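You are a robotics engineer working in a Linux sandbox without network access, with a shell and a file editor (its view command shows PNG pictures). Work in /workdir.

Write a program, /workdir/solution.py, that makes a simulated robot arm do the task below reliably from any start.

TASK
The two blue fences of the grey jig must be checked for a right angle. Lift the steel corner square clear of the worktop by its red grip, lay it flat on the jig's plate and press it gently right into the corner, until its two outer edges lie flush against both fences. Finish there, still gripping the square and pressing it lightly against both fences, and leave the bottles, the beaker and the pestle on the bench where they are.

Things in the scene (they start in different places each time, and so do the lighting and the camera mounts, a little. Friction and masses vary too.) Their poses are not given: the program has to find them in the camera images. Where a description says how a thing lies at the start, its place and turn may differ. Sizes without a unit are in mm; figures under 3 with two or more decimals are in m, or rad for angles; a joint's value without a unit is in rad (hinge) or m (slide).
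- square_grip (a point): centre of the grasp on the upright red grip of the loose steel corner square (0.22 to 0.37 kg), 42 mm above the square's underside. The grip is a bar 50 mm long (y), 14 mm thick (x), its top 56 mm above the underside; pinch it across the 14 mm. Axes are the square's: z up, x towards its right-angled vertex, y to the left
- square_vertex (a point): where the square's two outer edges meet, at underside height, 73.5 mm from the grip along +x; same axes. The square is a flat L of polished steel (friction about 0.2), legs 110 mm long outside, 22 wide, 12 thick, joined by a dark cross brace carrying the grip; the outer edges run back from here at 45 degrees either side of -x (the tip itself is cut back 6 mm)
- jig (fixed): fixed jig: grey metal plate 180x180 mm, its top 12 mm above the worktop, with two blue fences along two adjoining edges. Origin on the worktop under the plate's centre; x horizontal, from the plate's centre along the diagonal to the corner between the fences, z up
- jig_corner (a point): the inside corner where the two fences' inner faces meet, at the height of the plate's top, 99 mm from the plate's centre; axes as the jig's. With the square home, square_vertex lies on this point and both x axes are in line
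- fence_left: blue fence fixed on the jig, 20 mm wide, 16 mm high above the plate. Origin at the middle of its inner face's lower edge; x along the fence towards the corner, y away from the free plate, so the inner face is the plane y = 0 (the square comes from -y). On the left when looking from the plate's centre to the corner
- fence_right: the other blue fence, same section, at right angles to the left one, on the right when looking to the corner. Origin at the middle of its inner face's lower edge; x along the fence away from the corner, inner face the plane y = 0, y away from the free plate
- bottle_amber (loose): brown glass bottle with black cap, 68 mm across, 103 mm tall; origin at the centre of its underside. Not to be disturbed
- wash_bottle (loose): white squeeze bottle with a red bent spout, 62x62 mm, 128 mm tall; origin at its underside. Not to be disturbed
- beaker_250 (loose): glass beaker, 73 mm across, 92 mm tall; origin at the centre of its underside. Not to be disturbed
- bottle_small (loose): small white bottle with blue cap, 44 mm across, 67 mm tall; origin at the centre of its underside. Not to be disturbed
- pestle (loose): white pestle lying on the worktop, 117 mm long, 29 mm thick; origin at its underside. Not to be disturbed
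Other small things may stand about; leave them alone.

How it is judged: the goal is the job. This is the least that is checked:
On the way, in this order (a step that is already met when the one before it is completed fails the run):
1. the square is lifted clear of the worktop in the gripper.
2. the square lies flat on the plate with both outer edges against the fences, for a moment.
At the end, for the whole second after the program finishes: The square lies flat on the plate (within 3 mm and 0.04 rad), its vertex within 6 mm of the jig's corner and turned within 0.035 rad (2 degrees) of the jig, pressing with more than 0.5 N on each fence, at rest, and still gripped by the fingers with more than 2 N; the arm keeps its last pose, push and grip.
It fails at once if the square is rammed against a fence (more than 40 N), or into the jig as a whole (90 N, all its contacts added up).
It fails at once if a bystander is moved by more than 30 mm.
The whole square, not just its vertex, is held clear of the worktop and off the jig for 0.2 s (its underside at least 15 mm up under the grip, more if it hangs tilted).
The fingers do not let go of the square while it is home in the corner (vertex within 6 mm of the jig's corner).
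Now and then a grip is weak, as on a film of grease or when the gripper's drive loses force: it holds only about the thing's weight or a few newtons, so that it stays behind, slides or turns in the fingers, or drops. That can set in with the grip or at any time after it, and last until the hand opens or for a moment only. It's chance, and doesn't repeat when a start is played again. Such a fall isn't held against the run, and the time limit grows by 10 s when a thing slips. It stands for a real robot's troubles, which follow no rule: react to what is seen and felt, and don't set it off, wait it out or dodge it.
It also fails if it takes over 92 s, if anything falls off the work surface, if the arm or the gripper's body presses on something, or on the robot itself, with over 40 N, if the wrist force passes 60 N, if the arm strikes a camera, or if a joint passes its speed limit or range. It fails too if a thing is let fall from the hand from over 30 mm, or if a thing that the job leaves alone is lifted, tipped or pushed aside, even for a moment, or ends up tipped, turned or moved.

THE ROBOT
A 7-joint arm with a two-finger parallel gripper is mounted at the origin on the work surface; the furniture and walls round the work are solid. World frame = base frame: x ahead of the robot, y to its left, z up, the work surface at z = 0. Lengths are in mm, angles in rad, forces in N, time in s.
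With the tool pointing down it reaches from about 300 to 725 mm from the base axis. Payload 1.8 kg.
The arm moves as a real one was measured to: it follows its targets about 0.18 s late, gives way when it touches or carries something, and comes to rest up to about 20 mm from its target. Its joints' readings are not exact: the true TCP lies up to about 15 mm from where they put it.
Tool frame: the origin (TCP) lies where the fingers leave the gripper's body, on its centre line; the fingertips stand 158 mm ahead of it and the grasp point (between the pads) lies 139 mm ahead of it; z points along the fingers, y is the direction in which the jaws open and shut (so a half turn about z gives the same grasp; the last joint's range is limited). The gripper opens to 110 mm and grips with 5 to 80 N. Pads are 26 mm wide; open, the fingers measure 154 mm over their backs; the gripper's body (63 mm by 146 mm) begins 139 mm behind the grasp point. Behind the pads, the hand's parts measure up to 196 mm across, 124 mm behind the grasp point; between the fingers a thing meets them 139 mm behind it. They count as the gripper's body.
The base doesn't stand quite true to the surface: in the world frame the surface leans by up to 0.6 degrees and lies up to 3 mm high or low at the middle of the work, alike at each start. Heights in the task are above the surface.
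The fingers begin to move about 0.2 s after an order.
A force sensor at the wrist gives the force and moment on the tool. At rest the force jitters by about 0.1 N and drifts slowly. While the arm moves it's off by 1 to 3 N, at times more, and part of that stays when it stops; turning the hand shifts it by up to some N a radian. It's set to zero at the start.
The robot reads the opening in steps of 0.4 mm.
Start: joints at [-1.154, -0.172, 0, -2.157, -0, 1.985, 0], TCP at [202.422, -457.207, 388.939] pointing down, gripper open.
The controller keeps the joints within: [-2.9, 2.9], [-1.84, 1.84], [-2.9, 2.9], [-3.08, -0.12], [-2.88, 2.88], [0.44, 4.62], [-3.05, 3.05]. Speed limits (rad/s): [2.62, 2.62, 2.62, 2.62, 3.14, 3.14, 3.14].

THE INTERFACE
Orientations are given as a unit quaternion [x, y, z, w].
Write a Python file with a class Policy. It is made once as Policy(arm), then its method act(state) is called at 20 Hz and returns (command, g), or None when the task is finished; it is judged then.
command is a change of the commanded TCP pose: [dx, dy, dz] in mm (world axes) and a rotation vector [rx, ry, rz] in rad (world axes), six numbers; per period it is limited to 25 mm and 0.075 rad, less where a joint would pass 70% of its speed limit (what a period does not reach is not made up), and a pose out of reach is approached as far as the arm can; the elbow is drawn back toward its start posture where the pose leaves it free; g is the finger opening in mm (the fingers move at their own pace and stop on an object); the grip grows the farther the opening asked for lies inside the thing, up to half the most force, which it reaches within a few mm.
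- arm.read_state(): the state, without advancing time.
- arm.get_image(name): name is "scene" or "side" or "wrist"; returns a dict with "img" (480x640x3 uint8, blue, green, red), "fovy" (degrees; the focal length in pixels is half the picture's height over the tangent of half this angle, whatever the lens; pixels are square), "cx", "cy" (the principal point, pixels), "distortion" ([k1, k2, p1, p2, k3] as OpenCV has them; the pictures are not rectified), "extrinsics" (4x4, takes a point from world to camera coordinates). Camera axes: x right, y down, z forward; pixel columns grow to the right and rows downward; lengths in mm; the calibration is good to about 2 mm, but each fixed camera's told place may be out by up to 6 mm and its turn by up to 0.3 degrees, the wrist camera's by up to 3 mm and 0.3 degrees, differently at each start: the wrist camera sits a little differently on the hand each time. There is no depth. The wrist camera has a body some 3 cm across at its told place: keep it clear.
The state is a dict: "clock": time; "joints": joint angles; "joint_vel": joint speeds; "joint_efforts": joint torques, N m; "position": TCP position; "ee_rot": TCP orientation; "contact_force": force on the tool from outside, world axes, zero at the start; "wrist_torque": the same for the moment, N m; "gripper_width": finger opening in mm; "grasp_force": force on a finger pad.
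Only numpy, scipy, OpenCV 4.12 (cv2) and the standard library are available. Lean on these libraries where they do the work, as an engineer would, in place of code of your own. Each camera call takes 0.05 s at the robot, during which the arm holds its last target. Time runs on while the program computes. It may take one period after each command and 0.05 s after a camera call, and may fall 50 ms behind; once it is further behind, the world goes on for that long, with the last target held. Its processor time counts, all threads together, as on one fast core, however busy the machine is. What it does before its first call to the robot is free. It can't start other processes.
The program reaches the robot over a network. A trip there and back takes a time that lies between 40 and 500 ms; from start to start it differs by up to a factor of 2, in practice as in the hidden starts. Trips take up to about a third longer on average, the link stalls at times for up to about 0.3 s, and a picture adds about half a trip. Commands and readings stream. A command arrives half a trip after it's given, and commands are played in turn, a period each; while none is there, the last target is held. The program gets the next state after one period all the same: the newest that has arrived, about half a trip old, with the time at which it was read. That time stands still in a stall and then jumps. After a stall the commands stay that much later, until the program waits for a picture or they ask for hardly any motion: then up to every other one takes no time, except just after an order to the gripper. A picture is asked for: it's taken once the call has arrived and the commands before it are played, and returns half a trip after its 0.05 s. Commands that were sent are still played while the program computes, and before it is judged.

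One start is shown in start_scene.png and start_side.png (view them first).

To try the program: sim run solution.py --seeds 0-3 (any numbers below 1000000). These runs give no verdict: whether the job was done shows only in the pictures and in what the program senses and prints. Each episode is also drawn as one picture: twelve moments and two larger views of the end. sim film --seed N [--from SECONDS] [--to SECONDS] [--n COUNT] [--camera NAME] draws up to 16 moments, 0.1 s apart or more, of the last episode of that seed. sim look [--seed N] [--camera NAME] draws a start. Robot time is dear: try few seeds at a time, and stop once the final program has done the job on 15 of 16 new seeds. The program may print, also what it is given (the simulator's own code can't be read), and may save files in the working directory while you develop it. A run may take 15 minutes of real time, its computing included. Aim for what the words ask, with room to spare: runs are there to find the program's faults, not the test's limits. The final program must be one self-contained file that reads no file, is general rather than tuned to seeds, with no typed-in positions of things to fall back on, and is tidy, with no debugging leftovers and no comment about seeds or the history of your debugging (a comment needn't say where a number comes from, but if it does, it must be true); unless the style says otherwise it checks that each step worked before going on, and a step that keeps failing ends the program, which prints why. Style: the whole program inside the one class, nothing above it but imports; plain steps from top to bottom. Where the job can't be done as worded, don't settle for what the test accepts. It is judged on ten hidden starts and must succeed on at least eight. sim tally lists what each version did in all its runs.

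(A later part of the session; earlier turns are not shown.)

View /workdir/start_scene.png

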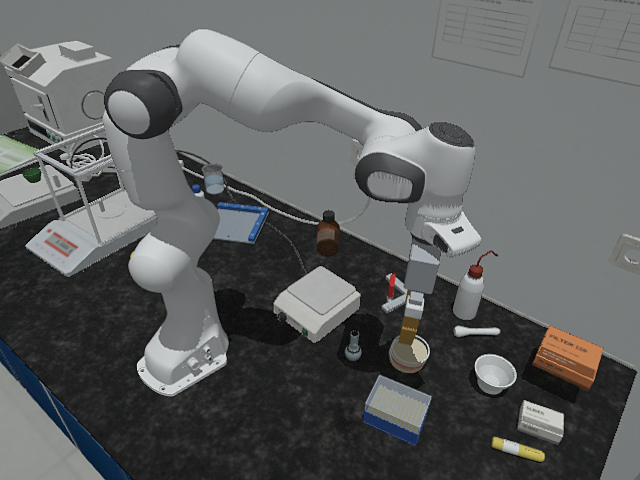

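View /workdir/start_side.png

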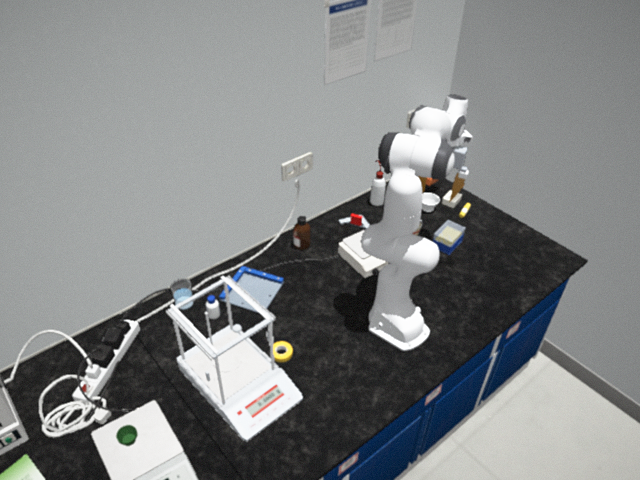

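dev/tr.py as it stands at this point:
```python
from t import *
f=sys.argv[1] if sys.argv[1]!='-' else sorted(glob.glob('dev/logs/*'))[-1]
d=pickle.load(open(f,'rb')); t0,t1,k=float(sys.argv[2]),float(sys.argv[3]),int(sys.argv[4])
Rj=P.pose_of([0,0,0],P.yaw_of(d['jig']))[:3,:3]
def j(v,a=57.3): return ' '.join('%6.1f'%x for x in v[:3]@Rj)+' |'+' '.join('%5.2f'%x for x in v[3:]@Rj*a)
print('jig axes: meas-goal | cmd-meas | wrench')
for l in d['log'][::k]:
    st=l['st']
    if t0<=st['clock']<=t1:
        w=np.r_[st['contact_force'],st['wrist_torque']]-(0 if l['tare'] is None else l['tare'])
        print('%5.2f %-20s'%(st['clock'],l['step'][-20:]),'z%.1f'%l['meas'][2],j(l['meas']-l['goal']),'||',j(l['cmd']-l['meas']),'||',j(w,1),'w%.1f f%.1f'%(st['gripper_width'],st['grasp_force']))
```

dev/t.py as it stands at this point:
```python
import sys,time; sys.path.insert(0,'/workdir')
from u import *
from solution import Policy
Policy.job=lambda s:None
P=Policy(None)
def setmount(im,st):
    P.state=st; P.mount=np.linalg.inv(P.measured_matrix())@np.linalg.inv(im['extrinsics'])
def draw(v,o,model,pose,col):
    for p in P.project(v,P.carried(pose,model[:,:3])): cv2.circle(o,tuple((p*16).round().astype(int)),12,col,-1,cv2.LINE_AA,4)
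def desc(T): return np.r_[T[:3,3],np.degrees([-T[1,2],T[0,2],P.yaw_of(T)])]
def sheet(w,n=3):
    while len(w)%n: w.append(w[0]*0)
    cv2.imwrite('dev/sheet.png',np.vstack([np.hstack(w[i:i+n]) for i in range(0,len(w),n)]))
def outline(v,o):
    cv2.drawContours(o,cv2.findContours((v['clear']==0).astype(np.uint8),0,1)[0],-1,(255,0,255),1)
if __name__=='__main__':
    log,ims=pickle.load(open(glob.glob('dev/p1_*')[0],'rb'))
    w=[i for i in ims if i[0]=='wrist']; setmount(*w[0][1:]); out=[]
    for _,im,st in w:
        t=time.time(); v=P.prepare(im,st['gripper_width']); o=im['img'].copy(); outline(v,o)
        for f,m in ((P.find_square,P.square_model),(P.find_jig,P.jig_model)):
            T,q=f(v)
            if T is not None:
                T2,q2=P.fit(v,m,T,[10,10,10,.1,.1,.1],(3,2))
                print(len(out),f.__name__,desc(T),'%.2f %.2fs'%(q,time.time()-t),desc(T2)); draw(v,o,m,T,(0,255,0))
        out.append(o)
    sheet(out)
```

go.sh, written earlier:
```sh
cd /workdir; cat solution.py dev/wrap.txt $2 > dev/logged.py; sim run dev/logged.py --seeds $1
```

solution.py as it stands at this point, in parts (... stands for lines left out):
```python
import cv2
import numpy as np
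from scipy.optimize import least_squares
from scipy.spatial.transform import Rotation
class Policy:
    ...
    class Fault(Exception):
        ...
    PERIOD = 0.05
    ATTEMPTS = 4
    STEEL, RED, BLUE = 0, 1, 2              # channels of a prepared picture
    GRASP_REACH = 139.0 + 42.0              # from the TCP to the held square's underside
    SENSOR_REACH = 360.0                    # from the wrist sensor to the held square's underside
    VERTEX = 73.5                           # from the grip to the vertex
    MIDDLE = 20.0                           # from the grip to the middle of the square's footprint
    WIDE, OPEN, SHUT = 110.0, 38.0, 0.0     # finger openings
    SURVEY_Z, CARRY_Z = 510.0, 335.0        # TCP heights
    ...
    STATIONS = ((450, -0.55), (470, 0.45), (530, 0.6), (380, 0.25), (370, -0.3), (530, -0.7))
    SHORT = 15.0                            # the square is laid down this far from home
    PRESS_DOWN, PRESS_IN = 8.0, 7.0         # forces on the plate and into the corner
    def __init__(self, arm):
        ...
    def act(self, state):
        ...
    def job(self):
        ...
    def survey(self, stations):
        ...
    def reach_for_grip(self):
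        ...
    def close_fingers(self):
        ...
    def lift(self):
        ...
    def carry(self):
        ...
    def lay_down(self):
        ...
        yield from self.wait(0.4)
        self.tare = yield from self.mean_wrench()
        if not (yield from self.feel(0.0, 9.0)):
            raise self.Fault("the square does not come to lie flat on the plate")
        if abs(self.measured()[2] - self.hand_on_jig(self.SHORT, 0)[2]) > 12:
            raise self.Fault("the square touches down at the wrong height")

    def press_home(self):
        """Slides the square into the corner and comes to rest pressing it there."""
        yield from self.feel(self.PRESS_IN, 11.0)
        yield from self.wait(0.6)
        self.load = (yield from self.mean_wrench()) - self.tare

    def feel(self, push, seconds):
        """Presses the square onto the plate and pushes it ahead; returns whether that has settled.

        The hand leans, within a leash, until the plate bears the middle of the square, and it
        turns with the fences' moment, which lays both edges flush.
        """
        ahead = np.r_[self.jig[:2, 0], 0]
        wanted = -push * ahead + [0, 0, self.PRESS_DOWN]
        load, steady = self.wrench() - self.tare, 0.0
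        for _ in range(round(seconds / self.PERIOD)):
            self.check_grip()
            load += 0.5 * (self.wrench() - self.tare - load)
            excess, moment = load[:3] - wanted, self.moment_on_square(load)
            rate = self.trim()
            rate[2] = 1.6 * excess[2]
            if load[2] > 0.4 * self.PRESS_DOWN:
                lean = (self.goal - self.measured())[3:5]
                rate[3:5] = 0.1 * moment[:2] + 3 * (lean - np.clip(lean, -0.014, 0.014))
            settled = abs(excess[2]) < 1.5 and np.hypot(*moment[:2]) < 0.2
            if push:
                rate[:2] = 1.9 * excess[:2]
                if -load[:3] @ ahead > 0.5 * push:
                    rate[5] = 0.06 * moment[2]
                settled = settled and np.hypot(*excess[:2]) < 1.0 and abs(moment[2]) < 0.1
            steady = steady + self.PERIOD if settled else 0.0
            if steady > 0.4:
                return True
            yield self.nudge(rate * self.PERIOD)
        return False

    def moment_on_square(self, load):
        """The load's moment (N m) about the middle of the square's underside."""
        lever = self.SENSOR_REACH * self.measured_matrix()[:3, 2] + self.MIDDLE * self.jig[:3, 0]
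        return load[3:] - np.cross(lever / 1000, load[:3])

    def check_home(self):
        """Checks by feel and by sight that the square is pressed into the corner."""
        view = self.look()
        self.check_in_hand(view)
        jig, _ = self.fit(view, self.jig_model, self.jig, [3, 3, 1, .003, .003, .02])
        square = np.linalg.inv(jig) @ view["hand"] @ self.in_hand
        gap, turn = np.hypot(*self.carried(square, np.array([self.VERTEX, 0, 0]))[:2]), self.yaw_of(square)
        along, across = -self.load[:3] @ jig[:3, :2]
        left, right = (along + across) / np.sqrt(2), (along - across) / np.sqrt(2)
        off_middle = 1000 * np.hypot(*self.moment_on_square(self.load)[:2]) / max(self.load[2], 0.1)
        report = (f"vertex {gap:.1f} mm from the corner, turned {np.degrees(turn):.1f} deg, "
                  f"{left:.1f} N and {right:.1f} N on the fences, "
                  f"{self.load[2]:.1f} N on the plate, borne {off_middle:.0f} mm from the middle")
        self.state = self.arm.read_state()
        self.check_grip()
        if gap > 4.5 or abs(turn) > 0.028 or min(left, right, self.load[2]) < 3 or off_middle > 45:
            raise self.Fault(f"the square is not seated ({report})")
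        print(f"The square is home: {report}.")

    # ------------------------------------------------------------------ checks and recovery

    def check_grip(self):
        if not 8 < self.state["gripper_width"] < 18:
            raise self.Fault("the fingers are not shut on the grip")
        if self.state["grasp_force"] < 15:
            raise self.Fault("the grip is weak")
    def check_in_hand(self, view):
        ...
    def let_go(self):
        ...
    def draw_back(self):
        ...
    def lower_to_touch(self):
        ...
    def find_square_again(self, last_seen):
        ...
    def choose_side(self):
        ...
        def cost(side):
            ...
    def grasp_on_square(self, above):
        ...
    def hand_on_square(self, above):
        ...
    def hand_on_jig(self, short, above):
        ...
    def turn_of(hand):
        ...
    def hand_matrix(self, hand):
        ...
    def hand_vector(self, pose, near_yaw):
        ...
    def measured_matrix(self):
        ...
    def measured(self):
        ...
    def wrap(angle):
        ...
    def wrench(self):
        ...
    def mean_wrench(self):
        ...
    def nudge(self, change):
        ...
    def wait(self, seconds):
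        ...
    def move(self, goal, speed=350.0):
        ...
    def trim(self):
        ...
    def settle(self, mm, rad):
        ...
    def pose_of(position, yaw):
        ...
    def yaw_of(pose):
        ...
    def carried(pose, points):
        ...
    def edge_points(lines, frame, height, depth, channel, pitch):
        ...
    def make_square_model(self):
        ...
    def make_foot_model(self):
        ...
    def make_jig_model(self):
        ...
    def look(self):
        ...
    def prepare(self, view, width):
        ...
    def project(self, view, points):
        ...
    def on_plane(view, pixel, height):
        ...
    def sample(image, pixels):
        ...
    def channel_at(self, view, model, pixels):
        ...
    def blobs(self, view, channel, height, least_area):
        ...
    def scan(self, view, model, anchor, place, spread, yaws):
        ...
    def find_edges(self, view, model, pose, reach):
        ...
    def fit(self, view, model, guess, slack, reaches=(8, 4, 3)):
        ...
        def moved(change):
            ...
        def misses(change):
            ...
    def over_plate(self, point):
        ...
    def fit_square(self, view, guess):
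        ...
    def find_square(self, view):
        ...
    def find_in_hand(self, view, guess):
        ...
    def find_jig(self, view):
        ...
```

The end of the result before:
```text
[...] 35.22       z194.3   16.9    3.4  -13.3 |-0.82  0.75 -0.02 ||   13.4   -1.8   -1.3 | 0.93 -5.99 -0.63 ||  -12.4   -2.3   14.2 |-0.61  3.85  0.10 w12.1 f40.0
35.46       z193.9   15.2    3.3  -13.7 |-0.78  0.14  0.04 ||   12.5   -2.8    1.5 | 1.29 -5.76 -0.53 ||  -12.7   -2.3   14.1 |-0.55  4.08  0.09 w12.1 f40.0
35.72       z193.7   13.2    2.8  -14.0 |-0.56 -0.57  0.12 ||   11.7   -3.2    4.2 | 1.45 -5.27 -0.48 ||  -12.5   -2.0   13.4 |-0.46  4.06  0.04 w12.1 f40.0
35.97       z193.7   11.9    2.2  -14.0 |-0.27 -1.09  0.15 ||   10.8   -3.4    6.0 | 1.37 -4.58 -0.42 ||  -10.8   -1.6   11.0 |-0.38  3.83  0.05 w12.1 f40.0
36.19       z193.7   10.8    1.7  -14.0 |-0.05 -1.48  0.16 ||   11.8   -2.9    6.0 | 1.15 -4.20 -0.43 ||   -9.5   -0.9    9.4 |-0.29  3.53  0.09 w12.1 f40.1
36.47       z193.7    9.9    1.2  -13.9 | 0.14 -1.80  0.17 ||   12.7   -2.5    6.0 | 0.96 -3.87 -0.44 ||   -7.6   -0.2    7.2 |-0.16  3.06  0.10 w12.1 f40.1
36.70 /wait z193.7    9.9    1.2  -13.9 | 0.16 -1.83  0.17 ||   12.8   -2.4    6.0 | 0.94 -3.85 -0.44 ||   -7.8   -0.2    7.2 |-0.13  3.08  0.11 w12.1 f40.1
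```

```bash
cd /workdir; cat > dev/edit.py <<'E'
s=open('/workdir/solution.py').read()
def rep(a,b):
    global s
    assert s.count(a)==1,a
    s=s.replace(a,b)
def between(a,b,new):
    global s
    i=s.index(a); j=s.index(b,i); s=s[:i]+new+s[j:]
between("    def press_home","    def moment_on_square",'''    def press_home(self):
        """Slides the square into the corner and comes to rest pressing it there."""
        for seconds in (11.0, 5.0):
            yield from self.feel(self.PRESS_IN, seconds)
            yield from self.wait(0.6)
            self.load = (yield from self.mean_wrench()) - self.tare
            left, right, down, off_middle = self.bearing_forces(self.load)
            if min(left, right) > 3 and down > 5 and off_middle < 32:
                return
        raise self.Fault("the square does not bear evenly on the plate and on both fences")

    def feel(self, push, seconds):
        """Presses the square onto the plate and pushes it ahead; returns whether that has settled.

        The hand leans, slowly and only so far, until the plate bears the middle of the square,
        and it turns with the fences' moment, which lays both edges flush.
        """
        ahead = np.r_[self.jig[:2, 0], 0]
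        wanted = -push * ahead + [0, 0, self.PRESS_DOWN]
        load, steady = self.wrench() - self.tare, 0.0
        for _ in range(round(seconds / self.PERIOD)):
            self.check_grip()
            load += 0.5 * (self.wrench() - self.tare - load)
            excess, moment = load[:3] - wanted, self.moment_on_square(load)
            tipping, touching = np.hypot(*moment[:2]), load[2] > 2
            rate = self.trim()
            rate[2] = (0.9 if touching else 1.6) * excess[2]
            settled = abs(excess[2]) < 1.5 and tipping < 0.18
            if push:
                rate[:2] = 1.8 * excess[:2]
                if -load[:3] @ ahead > 0.5 * push:
                    rate[5] = 0.05 * moment[2]
                settled = settled and np.hypot(*excess[:2]) < 1.0 and abs(moment[2]) < 0.12
            if touching:
                rate[3:5] = moment[:2] / max(tipping, 0.01) * np.clip(0.09 * (tipping - 0.07), 0, 0.018)
                lean = (self.measured() - self.goal)[3:5]
                if np.linalg.norm(lean) > 0.027:
                    rate[3:5] = -0.3 * lean
                rate[:3] += np.cross([*rate[3:5], 0], [0, 0, self.GRASP_REACH])    # about the underside
            steady = steady + self.PERIOD if settled else 0.0
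            if steady > 0.4:
                return True
            yield self.nudge(rate * self.PERIOD)
        return False

    def bearing_forces(self, load):
        """Forces on the left fence, the right fence and the plate, and how far off the middle it bears."""
        along, across = -load[:3] @ self.jig[:3, :2]
        off_middle = 1000 * np.hypot(*self.moment_on_square(load)[:2]) / max(load[2], 0.1)
        return (along + across) / np.sqrt(2), (along - across) / np.sqrt(2), load[2], off_middle

''')
between("    def check_home","    # ------------------------------------------------------------------ checks",'''    def check_home(self):
        """Checks by sight that the square is in the corner, and that the grip still holds."""
        view = self.look()
        self.check_in_hand(view)
        jig, _ = self.fit(view, self.jig_model, self.jig, [3, 3, 1, .003, .003, .02])
        square = np.linalg.inv(jig) @ view["hand"] @ self.in_hand
        gap = np.hypot(*self.carried(square, np.array([self.VERTEX, 0, 0]))[:2])
        turn = np.degrees(self.yaw_of(square))
        seen = f"vertex {gap:.1f} mm from the corner, turned {turn:.1f} deg"
        if gap > 4 or abs(turn) > 1.4:
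            raise self.Fault(f"the square is not seated ({seen})")
        self.state = self.arm.read_state()
        self.check_grip()
        felt = "{:.1f} N and {:.1f} N on the fences, {:.1f} N on the plate, borne {:.0f} mm off the middle"
        print(f"The square is home: {seen}, {felt.format(*self.bearing_forces(self.load))}.")

''')
open('/workdir/solution.py','w').write(s)
E
python3 dev/edit.py; bash dev/go.sh 13,14,12 | tee dev/out.txt;  python3 dev/tr.py $(grep -m1 -o 'dev/logs.*pkl' dev/out.txt) 23.5 40 5 | cut -c1-6,22-
```

```text
seed 13: ran (37.18 s, 0.11 s of it while the program computed)
  peaks (forces smoothed over 0.04 s; joint_speed as a share of its limit): {'wrist_N': 11.35, 'joint_speed': 0.44}
  printed:
      load [-6.63  0.21  8.5 ] [-0.03  2.08 -0.07] lean err [ 0.4  -0.46  0.42] dz 4.0051137000158405
    The square is home: vertex 0.9 mm from the corner, turned 0.2 deg, 4.5 N and 4.8 N on the fences, 8.5 N on the plate, borne 18 mm off the middle.
    /workdir/dev/logs/1799218431936.pkl
seed 14: ran (44.26 s, 0.12 s of it while the program computed)
  peaks (forces smoothed over 0.04 s; joint_speed as a share of its limit): {'wrist_N': 8.8, 'joint_speed': 0.49}
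  printed:
      load [-6.1  -0.11  8.97] [-0.02  1.87  0.02] lean err [1.01 0.19 0.18] dz 3.7806808000033243
    The square is home: vertex 0.9 mm from the corner, turned 0.0 deg, 4.4 N and 4.2 N on the fences, 9.0 N on the plate, borne 17 mm off the middle.
    /workdir/dev/logs/1799218436182.pkl
seed 12: ran (65.37 s, 0.38 s of it while the program computed)
  peaks (forces smoothed over 0.04 s; joint_speed as a share of its limit): {'wrist_N': 9.34, 'joint_speed': 0.39}
  printed:
      load [-6.6   0.    8.65] [0.07 2.02 0.02] lean err [ 0.67 -0.75  0.3 ] dz 1.152922983147505
    Attempt 1 failed at 33.2 s: the square has slipped in the fingers.
      load [-6.64  0.08  8.76] [0.03 2.07 0.  ] lean err [-0.17 -0.11  0.06] dz 1.7655824838111869
    The square is home: vertex 1.1 mm from the corner, turned -0.0 deg, 4.6 N and 4.7 N on the fences, 8.8 N on the plate, borne 13 mm off the middle.
    /workdir/dev/logs/1799218451488.pkl
seed 12 drawn, picture: /workdir/pics/film_26_12.png
seed 13 drawn, picture: /workdir/pics/film_26_13.png
seed 14 drawn, picture: /workdir/pics/film_26_14.png
3 run
jig ax cmd-meas | wrench
23.70       z194.1    0.5    0.6  -13.6 | 0.11 -0.23 -0.13 ||    0.5   -0.1   -6.4 |-0.46 -1.62 -0.49 ||   -0.8   -0.3    3.2 |-0.08  0.07 -0.00 w12.1 f40.0
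23.97       z193.8    0.7    0.7  -14.0 | 0.18 -0.39 -0.12 ||   -0.2   -0.6   -7.0 |-0.48 -1.56 -0.45 ||   -1.7   -0.7    6.2 |-0.16  0.35 -0.02 w12.1 f40.0
24.22       z193.8    0.7    0.7  -14.0 | 0.17 -0.40 -0.11 ||   -0.8   -1.2   -7.3 |-0.38 -1.64 -0.41 ||   -2.3   -1.0    7.7 |-0.21  0.52 -0.02 w12.1 f40.0
24.48       z193.8    0.8    0.8  -14.0 | 0.20 -0.50 -0.09 ||   -1.3   -1.8   -7.3 |-0.36 -1.57 -0.39 ||   -2.4   -1.2    9.2 |-0.26  0.65 -0.02 w12.1 f40.0
24.73       z193.7    0.9    0.9  -14.1 | 0.23 -0.57 -0.08 ||   -1.6   -2.5   -6.8 |-0.33 -1.43 -0.35 ||   -2.6   -1.1   10.5 |-0.27  0.78 -0.00 w12.1 f40.0
24.96       z193.7    0.9    0.9  -14.1 | 0.24 -0.60 -0.08 ||   -1.8   -3.1   -6.2 |-0.28 -1.32 -0.32 ||   -3.0   -1.0   11.0 |-0.25  0.90 -0.02 w12.1 f40.0
25.23       z193.7    0.9    0.9  -14.1 | 0.23 -0.61 -0.08 ||   -1.9   -3.6   -5.6 |-0.22 -1.21 -0.29 ||   -3.0   -0.9   11.0 |-0.19  0.93 -0.02 w12.1 f40.0
25.48       z193.7    0.9    0.9  -14.1 | 0.23 -0.61 -0.07 ||   -2.0   -4.2   -4.9 |-0.16 -1.10 -0.25 ||   -3.0   -0.5   10.9 |-0.07  0.97 -0.02 w12.1 f40.0
25.72       z193.7    0.9    0.9  -14.1 | 0.22 -0.61 -0.07 ||   -2.0   -4.9   -4.3 |-0.08 -0.98 -0.22 ||   -3.1   -0.3   10.4 | 0.02  0.94 -0.05 w12.1 f40.0
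25.97       z193.7    0.9    0.9  -14.1 | 0.22 -0.62 -0.07 ||   -2.0   -5.5   -3.8 |-0.02 -0.86 -0.19 ||   -2.9    0.1   10.0 | 0.14  0.92 -0.02 w12.1 f40.0
26.23       z193.7    0.9    0.9  -14.1 | 0.21 -0.62 -0.07 ||   -2.1   -6.0   -3.4 | 0.02 -0.75 -0.16 ||   -2.8    0.5    9.5 | 0.28  0.87 -0.03 w12.1 f40.0
26.47       z193.7    0.9    0.9  -14.1 | 0.21 -0.62 -0.07 ||   -2.3   -6.4   -3.2 | 0.05 -0.67 -0.13 ||   -2.4    1.1    8.8 | 0.44  0.76 -0.01 w12.1 f40.0
26.73       z193.7    1.1    0.6  -14.1 | 0.21 -0.63 -0.10 ||   -1.4   -6.2   -3.1 | 0.07 -0.57 -0.06 ||   -1.4    1.4    7.4 | 0.54  0.41  0.03 w12.1 f40.0
26.89       z193.7    1.4    0.1  -14.0 | 0.20 -0.63 -0.17 ||    0.9   -5.0   -3.3 | 0.07 -0.54  0.08 ||   -1.3    1.7    7.4 | 0.57  0.36  0.01 w12.1 f40.0
27.21       z193.7    1.6   -0.2  -14.1 | 0.20 -0.63 -0.22 ||    3.6   -3.7   -3.3 | 0.03 -0.45  0.21 ||   -1.2    1.8    7.7 | 0.60  0.41  0.03 w12.1 f40.0
27.46       z193.7    1.8   -0.7  -14.1 | 0.19 -0.64 -0.28 ||    6.4   -2.2   -3.4 |-0.05 -0.30  0.39 ||   -1.1    1.8    7.9 | 0.59  0.40  0.03 w12.1 f40.0
27.70       z193.7    2.0   -1.0  -14.0 | 0.19 -0.64 -0.32 ||    9.5   -0.8   -3.4 |-0.13 -0.09  0.57 ||   -1.1    1.8    7.8 | 0.58  0.40  0.03 w12.1 f40.0
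27.96       z193.8    2.5   -1.8  -14.0 | 0.18 -0.65 -0.41 ||   12.3    1.0   -3.8 |-0.21  0.11  0.83 ||   -0.8    1.5    5.7 | 0.44  0.32  0.01 w12.1 f40.0
28.21       z193.8    3.6   -2.5  -14.0 | 0.19 -0.68 -0.37 ||   14.0    2.3   -4.3 |-0.26  0.23  0.97 ||   -2.0    0.1    6.3 | 0.13  0.61  0.01 w12.1 f40.0
28.45       z193.8    6.5   -2.5  -13.9 | 0.22 -0.76 -0.26 ||   13.6    2.1   -4.6 |-0.25  0.39  0.99 ||   -2.3   -0.5    6.8 |-0.07  0.71  0.02 w12.1 f40.0
28.73       z193.9    9.4   -1.6  -13.9 | 0.25 -0.81 -0.01 ||   13.1    1.2   -4.7 |-0.31  0.58  0.79 ||   -3.4   -0.3    8.4 |-0.05  1.19  0.06 w12.1 f40.0
28.98       z193.9   10.4   -1.0  -13.9 | 0.22 -0.72  0.22 ||   14.1    0.5   -4.7 |-0.26  0.67  0.58 ||   -3.9   -0.2    8.4 |-0.00  1.31  0.02 w12.1 f40.0
29.23       z193.9   11.7   -0.2  -13.9 | 0.23 -0.57  0.27 ||   14.5   -0.5   -4.5 |-0.23  0.60  0.53 ||   -4.5    0.3    8.4 | 0.10  1.35 -0.01 w12.1 f40.0
29.48       z193.9   13.2    0.7  -13.9 | 0.25 -0.37  0.30 ||   14.0   -1.3   -4.5 |-0.25  0.39  0.48 ||   -5.2    0.2    8.6 | 0.07  1.49  0.00 w12.1 f40.0
29.73       z193.9   13.9    0.6  -13.9 | 0.24 -0.13  0.33 ||   13.8   -1.3   -4.4 |-0.22  0.03  0.43 ||   -5.5    0.1    8.5 | 0.08  1.57 -0.02 w12.1 f40.0
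29.96       z193.9   14.2    0.7  -13.9 | 0.21 -0.03  0.33 ||   13.4   -1.3   -4.3 |-0.19 -0.29  0.40 ||   -5.9    0.0    8.6 | 0.07  1.67  0.00 w12.1 f40.1
30.21       z193.9   14.2    0.7  -13.9 | 0.20  0.00  0.33 ||   13.0   -1.4   -4.2 |-0.15 -0.57  0.39 ||   -6.1    0.0    8.7 | 0.05  1.73 -0.01 w12.1 f40.1
30.48       z193.9   14.2    0.7  -13.9 | 0.20  0.00  0.33 ||   12.6   -1.5   -4.0 |-0.11 -0.83  0.37 ||   -6.2   -0.0    8.7 | 0.06  1.74 -0.01 w12.1 f40.1
30.73       z193.9   14.3    0.7  -13.9 | 0.20  0.00  0.33 ||   12.1   -1.6   -3.9 |-0.08 -1.08  0.36 ||   -6.2   -0.0    8.7 | 0.05  1.73 -0.01 w12.1 f40.1
30.98       z193.9   14.2    0.7  -13.9 | 0.20  0.00  0.33 ||   11.7   -1.7   -3.7 |-0.05 -1.33  0.35 ||   -6.1   -0.0    8.6 | 0.05  1.75  0.02 w12.1 f40.1
31.22       z193.9   14.2    0.7  -13.9 | 0.20  0.00  0.33 ||   11.3   -1.9   -3.6 |-0.01 -1.59  0.33 ||   -6.1   -0.0    8.7 | 0.05  1.73 -0.01 w12.1 f40.1
31.47       z193.9   14.2    0.7  -13.9 | 0.20  0.00  0.33 ||   10.9   -2.0   -3.4 | 0.02 -1.84  0.32 ||   -6.1   -0.1    8.7 | 0.05  1.75  0.00 w12.1 f40.1
31.73       z193.9   14.2    0.7  -13.9 | 0.20  0.00  0.33 ||   10.5   -2.2   -3.3 | 0.07 -2.09  0.31 ||   -6.2   -0.0    8.7 | 0.05  1.74 -0.01 w12.1 f40.1
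31.98       z193.9   14.2    0.7  -13.9 | 0.20  0.00  0.33 ||   10.0   -2.3   -3.1 | 0.12 -2.34  0.29 ||   -6.1    0.0    8.8 | 0.06  1.73  0.01 w12.1 f40.1
32.23       z193.9   14.2    0.7  -13.9 | 0.20  0.00  0.33 ||    9.7   -2.5   -2.9 | 0.16 -2.58  0.28 ||   -6.1   -0.0    8.7 | 0.06  1.74 -0.02 w12.1 f40.1
32.47       z193.9   14.3    0.7  -13.9 | 0.20 -0.00  0.33 ||    9.3   -2.7   -2.8 | 0.20 -2.80  0.26 ||   -6.4   -0.2    8.8 |-0.01  1.86  0.00 w12.1 f40.1
32.71       z193.9   14.3    0.8  -13.9 | 0.20 -0.01  0.33 ||    8.9   -2.9   -2.6 | 0.23 -2.98  0.26 ||   -6.8   -0.5    9.1 |-0.11  2.02 -0.01 w12.1 f40.1
32.97       z193.9   14.3    0.8  -13.9 | 0.21 -0.01  0.33 ||    8.4   -3.3   -2.3 | 0.27 -3.14  0.26 ||   -7.5   -0.7   10.2 |-0.19  2.26  0.02 w12.1 f40.0
33.20       z193.9   14.3    0.7  -13.9 | 0.22 -0.03  0.33 ||    7.8   -3.7   -1.7 | 0.28 -3.24  0.26 ||   -7.7   -0.7   11.0 |-0.25  2.41  0.00 w12.1 f40.0
33.47       z193.9   13.9    0.6  -13.9 | 0.29 -0.16  0.33 ||    7.6   -4.0   -1.0 | 0.22 -3.17  0.25 ||   -7.7   -0.8   10.9 |-0.26  2.41 -0.01 w12.1 f40.0
33.73       z193.9   13.6    0.4  -13.9 | 0.36 -0.29  0.34 ||    7.7   -4.2   -0.4 | 0.15 -3.04  0.23 ||   -7.4   -0.5   10.3 |-0.18  2.32 -0.01 w12.1 f40.0
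33.98       z193.9   13.3    0.3  -13.9 | 0.40 -0.38  0.34 ||    7.7   -4.2    0.0 | 0.09 -2.97  0.21 ||   -7.1   -0.2    9.9 |-0.12  2.24 -0.01 w12.1 f40.0
34.21       z193.9   13.2    0.3  -13.8 | 0.43 -0.43  0.34 ||    7.9   -4.1    0.4 | 0.03 -2.93  0.18 ||   -6.8    0.0    9.4 |-0.07  2.18 -0.01 w12.1 f40.0
34.45       z193.9   13.2    0.3  -13.8 | 0.44 -0.44  0.34 ||    7.9   -3.8    0.7 |-0.04 -2.94  0.14 ||   -6.8    0.2    9.0 |-0.03  2.12 -0.01 w12.1 f40.0
34.72       z193.9   13.2    0.3  -13.8 | 0.44 -0.44  0.34 ||    7.9   -3.6    0.8 |-0.10 -2.97  0.12 ||   -6.8    0.1    8.8 |-0.05  2.08 -0.02 w12.1 f40.0
34.98       z193.9   13.1    0.3  -13.8 | 0.41 -0.46  0.40 ||    7.9   -3.7    0.8 |-0.07 -2.96  0.07 ||   -6.7    0.1    8.7 |-0.03  2.10 -0.09 w12.1 f40.0
35.23       z193.9   13.1    0.4  -13.8 | 0.40 -0.46  0.42 ||    7.9   -3.7    0.8 |-0.06 -2.95  0.04 ||   -6.6    0.3    8.5 |-0.02  2.08 -0.06 w12.1 f40.0
35.47 /wait z193.9   13.1    0.4  -13.8 | 0.40 -0.46  0.42 ||    7.9   -3.7    0.8 |-0.06 -2.95  0.04 ||   -6.6    0.2    8.5 |-0.03  2.09 -0.08 w12.1 f40.0
```

```bash
cd /workdir; cat > dev/hand.py <<'E'
from t import *
for f in sys.argv[1:]:
    d=pickle.load(open(f,'rb')); P.mount=d['mount']; a=[]
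    for k,kind,T,q in d['fits']:
        im,w,t=d['views'][k]
        if w<16 and kind=='sq':
            print('%d %.1f'%(k,t),(np.linalg.inv(P.prepare(im,w)['hand'])@T)[:3,3],'%.2f'%q)
            a.append(cv2.resize(im['img'][190:360,320:400],None,fx=3,fy=3,interpolation=cv2.INTER_CUBIC))
    print()
a=np.hstack(a); a[::30,::4]=(0,255,0); cv2.imwrite('dev/sheet.png',a)
E
python3 dev/hand.py dev/logs/1799218431936.pkl dev/logs/1799218436182.pkl dev/logs/1799218451488.pkl;  python3 dev/tr.py dev/logs/1799218451488.pkl 22.5 39 6 | cut -c1-6,22-
```

View /workdir/dev/sheet.png

```text
4 13.4 [ -0.19   2.79 179.71] 0.81
5 15.2 [ -0.23   2.78 179.71] 0.81
6 19.2 [ -0.22   2.88 179.71] 0.81
7 35.6 [ -0.31   3.07 179.71] 0.86

4 14.8 [  2.33   1.61 179.24] 0.81
5 16.5 [  2.34   1.64 179.24] 0.81
6 22.1 [  2.33   1.58 179.24] 0.81
7 42.6 [  2.21   2.14 179.24] 0.86

4 14.6 [ -2.17   0.96 179.79] 0.86
5 16.3 [ -2.19   0.92 179.79] 0.86
6 22.0 [ -2.2    0.78 179.79] 0.95
7 33.2 [ -3.75   1.03 179.78] 0.86
12 48.5 [ -1.16   1.36 178.55] 0.90
13 50.2 [ -1.17   1.07 178.55] 0.86
14 52.1 [ -1.16   1.05 178.55] 0.86
15 63.7 [ -1.16   1.19 178.55] 0.90

jig ax cmd-meas | wrench
22.78       z249.1    3.3   -1.7   19.6 |-0.03  0.14 -0.80 ||   -2.1    1.4  -15.4 |-0.28 -1.97  1.12 ||    1.6   -0.1   -2.5 |-0.07  0.14 -0.03 w11.7 f40.0
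23.07       z241.9    4.0   -2.4   30.9 | 0.06 -0.14 -0.67 ||   -2.6    1.9  -24.5 |-0.37 -1.67  0.94 ||    1.5   -0.0   -1.3 |-0.01  0.12 -0.02 w11.7 f40.0
23.39 /wait z218.3    0.3   -1.1   10.2 | 0.02 -0.08 -0.00 ||    1.4    0.4   -2.3 |-0.33 -1.73  0.25 ||    1.5    0.4   -2.8 |-0.01  0.17 -0.03 w11.7 f40.0
23.68       z211.4   -0.1   -0.5    3.3 |-0.05  0.03  0.13 ||    1.8   -0.2    4.6 |-0.26 -1.84  0.12 ||    1.7    0.3   -2.2 |-0.04  0.16 -0.04 w11.7 f40.0
23.98       z211.4    0.1   -0.6    3.3 |-0.09 -0.04  0.12 ||    1.6   -0.1    4.6 |-0.22 -1.77  0.13 ||    1.7    0.5   -2.4 |-0.05  0.15 -0.03 w11.7 f40.0
24.29 /wait z211.4    0.2   -0.7    3.2 |-0.14 -0.07  0.13 ||    1.5   -0.0    4.7 |-0.17 -1.73  0.12 ||    1.9    0.5   -2.3 |-0.05  0.16 -0.02 w11.7 f40.0
24.59       z211.4    0.2   -0.7    3.2 |-0.18 -0.10  0.14 ||    1.4    0.4    1.5 |-0.06 -1.67  0.05 ||    0.0   -0.1    0.1 |-0.01  0.02  0.00 w11.7 f40.0
24.89       z211.4    0.4   -0.6    3.2 |-0.17 -0.19  0.15 ||    1.0    0.6   -2.2 | 0.04 -1.50 -0.03 ||   -0.0    0.1    0.3 | 0.00  0.02  0.00 w11.7 f40.0
25.18       z208.7    0.3   -0.5    0.5 |-0.15 -0.25  0.17 ||    0.9    0.8   -3.2 | 0.10 -1.32 -0.14 ||   -0.3   -0.1   -0.1 | 0.01 -0.00  0.02 w11.7 f40.0
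25.49       z204.4    0.2   -0.4   -3.8 |-0.19 -0.19  0.18 ||    0.9    1.0   -2.8 | 0.22 -1.26 -0.24 ||   -0.3   -0.6    0.5 | 0.00 -0.01  0.04 w11.7 f40.0
25.79       z200.6    0.3   -0.4   -7.5 |-0.21 -0.15  0.18 ||    0.7    1.1   -2.7 | 0.36 -1.21 -0.35 ||   -0.6    0.2    0.4 | 0.01 -0.01 -0.01 w11.7 f40.0
26.07       z197.3    0.3   -0.4  -10.9 |-0.22 -0.14  0.18 ||    0.5    1.4   -2.9 | 0.48 -1.15 -0.45 ||   -0.3    0.1    0.2 | 0.03  0.02  0.01 w11.7 f40.0
26.38       z195.5    0.5   -0.1  -12.7 |-0.18 -0.22  0.21 ||    0.1    1.0   -3.6 | 0.54 -1.03 -0.58 ||   -0.6   -0.5    2.5 |-0.06  0.14 -0.01 w11.7 f40.0
26.69       z194.8    0.5    0.2  -13.4 |-0.10 -0.39  0.25 ||   -0.2    0.4   -4.3 | 0.52 -0.89 -0.74 ||   -0.9   -0.4    3.7 |-0.05  0.14 -0.00 w11.7 f40.0
26.99       z194.5    0.4    0.3  -13.7 |-0.04 -0.50  0.24 ||   -0.7    0.1   -5.0 | 0.52 -0.85 -0.87 ||   -1.2   -0.3    4.9 |-0.10  0.25  0.00 w11.7 f40.0
27.29       z194.4    0.6    0.2  -13.8 | 0.02 -0.53  0.16 ||   -1.1   -0.0   -5.7 | 0.46 -0.82 -0.89 ||   -1.5   -0.5    6.2 |-0.18  0.38  0.00 w11.7 f40.0
27.59       z194.3    0.6    0.2  -13.8 | 0.05 -0.56  0.11 ||   -1.5   -0.1   -6.1 | 0.43 -0.80 -0.91 ||   -1.8   -0.6    7.0 |-0.21  0.44  0.02 w11.7 f40.0
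27.89       z194.3    0.6    0.2  -13.9 | 0.07 -0.57  0.08 ||   -1.3   -0.3   -6.2 | 0.42 -0.78 -0.93 ||   -1.9   -0.7    7.4 |-0.22  0.48  0.02 w11.7 f40.0
28.19       z194.2    0.6    0.2  -13.9 | 0.07 -0.58  0.06 ||    1.5   -0.7   -6.3 | 0.41 -0.77 -0.94 ||   -1.9   -0.8    7.8 |-0.24  0.50  0.02 w11.7 f40.0
28.48       z194.3    1.0    0.0  -13.9 | 0.15 -0.62 -0.07 ||    4.0   -0.8   -6.7 | 0.33 -0.74 -0.81 ||   -1.5    0.0    5.5 | 0.05  0.38  0.00 w11.7 f40.0
28.79       z194.3    2.0   -0.6  -13.9 | 0.24 -0.72 -0.23 ||    6.1   -0.0   -7.3 | 0.24 -0.59 -0.56 ||   -1.2    0.4    6.1 | 0.13  0.44  0.01 w11.7 f40.0
29.08       z194.3    2.8   -1.2  -13.9 | 0.31 -0.81 -0.37 ||    8.4    0.8   -7.7 | 0.17 -0.46 -0.25 ||   -1.5    0.7    6.7 | 0.19  0.46  0.04 w11.7 f40.0
29.39       z194.2    3.7   -1.7  -14.0 | 0.34 -0.86 -0.50 ||   10.7    1.8   -8.0 | 0.10 -0.37  0.08 ||   -2.1    0.4    7.3 | 0.17  0.52  0.02 w11.7 f40.0
29.69       z194.2    4.5   -1.9  -14.0 | 0.35 -0.88 -0.56 ||   12.5    2.2   -8.2 | 0.10 -0.35  0.43 ||   -2.2    0.1    7.2 | 0.03  0.60  0.02 w11.7 f40.0
29.99       z194.1    7.3   -1.9  -14.1 | 0.38 -0.96 -0.72 ||   12.6    1.9   -8.3 | 0.11 -0.21  0.94 ||   -1.8   -0.5    7.5 |-0.06  0.65  0.00 w11.7 f40.0
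30.26       z193.1    8.2   -1.5  -15.1 | 0.35 -0.91 -0.67 ||   14.2    1.3   -7.4 | 0.16 -0.19  1.29 ||   -3.2   -0.4    7.1 |-0.05  0.90  0.01 w11.7 f40.0
30.59       z192.6    9.9   -0.6  -15.6 | 0.43 -0.90 -0.20 ||   14.1   -0.2   -7.0 | 0.18 -0.26  0.94 ||   -3.9   -0.5    7.4 | 0.05  1.11  0.06 w12.1 f40.0
30.88       z192.0   11.6    0.2  -16.1 | 0.55 -0.85  0.17 ||   13.8   -1.1   -6.6 | 0.10 -0.38  0.59 ||   -4.3    0.3    7.5 | 0.10  1.27  0.02 w12.1 f40.0
31.19       z191.6   12.4    0.5  -16.6 | 0.65 -0.78  0.27 ||   14.0   -1.2   -6.3 |-0.01 -0.52  0.47 ||   -4.9    0.4    7.8 | 0.10  1.45 -0.01 w12.1 f40.0
31.42       z191.4   12.5    0.4  -16.8 | 0.67 -0.75  0.30 ||   14.7   -1.1   -6.0 |-0.02 -0.60  0.43 ||   -5.7   -0.2    8.6 | 0.01  1.75  0.02 w12.1 f40.0
31.77       z191.4   12.5    0.4  -16.8 | 0.67 -0.75  0.30 ||   15.2   -1.1   -5.9 | 0.00 -0.65  0.42 ||   -5.9    0.0    8.5 | 0.06  1.80 -0.00 w12.1 f40.0
32.09       z191.4   12.6    0.4  -16.8 | 0.67 -0.75  0.30 ||   15.4   -1.3   -5.7 | 0.02 -0.72  0.42 ||   -6.5   -0.1    8.8 | 0.04  1.99  0.04 w12.1 f40.0
32.39       z191.4   12.6    0.4  -16.8 | 0.67 -0.75  0.29 ||   15.4   -1.3   -5.6 | 0.04 -0.76  0.42 ||   -6.6    0.0    8.7 | 0.07  2.04  0.02 w12.1 f40.0
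32.58       z191.4   12.6    0.4  -16.8 | 0.67 -0.75  0.30 ||   15.4   -1.3   -5.6 | 0.04 -0.76  0.42 ||   -6.6    0.0    8.6 | 0.07  2.01  0.04 w12.1 f40.0
32.99 /wait z191.4   12.6    0.4  -16.8 | 0.67 -0.75  0.30 ||   15.4   -1.3   -5.6 | 0.04 -0.76  0.42 ||   -6.6   -0.0    8.6 | 0.07  2.01  0.03 w12.1 f40.0
33.60       z191.4   12.6    0.4  -16.8 | 0.67 -0.75  0.29 ||   15.4   -1.3   -5.6 | 0.04 -0.76  0.42 ||   -6.6   -0.0    8.7 | 0.08  2.01  0.03 w12.1 f40.0
33.90 /wait z191.4   17.5    0.5    0.0 | 0.00  0.00  0.00 ||   15.4   -1.3   -5.6 | 0.04 -0.76  0.42 ||   -6.6   -0.0    8.7 | 0.07  2.01  0.04 w12.1 f40.0
34.20 /wait z191.4   17.5    0.5   -0.0 |-0.00  0.00  0.00 ||   15.4   -1.3   -5.6 | 0.04 -0.76  0.42 ||   -6.5    0.0    8.7 | 0.09  2.02  0.01 w12.1 f40.0
34.50 ettle z191.4   17.5    0.5   -0.0 | 0.00 -0.00 -0.00 ||    9.1   -1.5   -5.6 | 0.04 -0.76  0.42 ||   -6.6    0.0    8.7 | 0.06  2.01  0.04 w12.1 f40.0
34.79 ettle z191.4   17.5    0.5   -0.0 | 0.00 -0.00  0.00 ||   -0.3   -1.8   -5.6 | 0.04 -0.76  0.41 ||   -6.1   -0.5    8.6 |-0.06  1.92  0.00 w12.1 f40.0
35.07 ettle z191.3   17.3    0.5   -0.1 |-0.01  0.01  0.02 ||   -9.5   -2.1   -5.5 | 0.05 -0.77  0.39 ||   -4.0   -1.4    9.9 |-0.39  1.26  0.00 w12.1 f40.0
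35.39 ettle z191.2   16.8    0.4   -0.2 | 0.04 -0.07  0.04 ||  -18.3   -2.3   -5.3 |-0.00 -0.69  0.36 ||    0.4   -1.6    8.5 |-0.48 -0.17  0.02 w12.1 f40.0
35.70 ettle z191.2   12.7    0.8   -0.2 | 0.34 -0.53  0.31 ||  -22.2   -2.8   -5.2 |-0.43 -0.03  0.01 ||    1.6   -0.6    8.4 |-0.20 -0.50  0.00 w12.1 f40.0
35.99 ettle z191.1    4.1    1.6   -0.3 | 0.30 -0.46  0.91 ||  -17.8   -4.5   -5.0 |-0.57  0.18 -0.95 ||    1.3    0.4    7.3 |-0.01 -0.47  0.02 w12.1 f40.0
36.29       z191.1   -1.8    1.0   -0.4 | 0.17 -0.27  1.09 ||  -11.8   -3.8   -4.9 |-0.44 -0.00 -1.13 ||    1.5    0.4    6.9 | 0.11 -0.46  0.01 w12.1 f40.0
36.60       z186.4   -7.8   -1.7   -5.0 |-0.23  0.33  1.02 ||   -5.8   -1.1   -0.3 |-0.04 -0.61 -1.06 ||    0.3   -0.6    1.8 |-0.06  0.05 -0.00 w46.1 f0.0
36.90 /move z183.7    3.0   -0.4   -8.1 |-0.17  0.90  1.08 ||   -3.0    0.4   12.4 | 0.16 -0.86 -1.08 ||    0.0   -0.1    2.4 |-0.01 -0.02 -0.00 w48.0 f0.0
37.20 /move z184.2    3.1   -0.2  -47.9 |-0.04  0.48  1.08 ||   -3.1    0.2   57.1 | 0.01 -0.39 -1.08 ||    0.1   -0.3    1.8 |-0.01  0.01  0.01 w48.0 f0.0
37.50 /move z208.8    4.5    0.5  -80.2 | 0.28 -0.42  1.08 ||   -4.5   -0.5   89.0 |-0.30  0.50 -1.08 ||    0.0    0.0    0.9 |-0.02  0.00  0.01 w48.0 f0.0
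37.80 /move z270.2    5.3    0.8  -59.1 | 0.13 -0.61  1.01 ||   -5.3   -0.8   62.2 |-0.13  0.63 -1.01 ||   -0.0   -1.1    2.8 | 0.00 -0.05  0.01 w48.0 f0.0
38.10 /wait z320.0    3.7    0.1  -15.0 | 0.19 -0.69  0.91 ||   -3.7   -0.1   15.0 |-0.19  0.69 -0.91 ||   -0.5   -0.0    3.6 |-0.01 -0.01  0.01 w48.0 f0.0
38.34 /wait z331.2    3.5   -0.0   -3.8 | 0.27 -0.78  0.89 ||   -3.5    0.0    3.8 |-0.27  0.78 -0.89 ||   -0.1    0.1    2.7 | 0.03 -0.07  0.01 w48.0 f0.0
```

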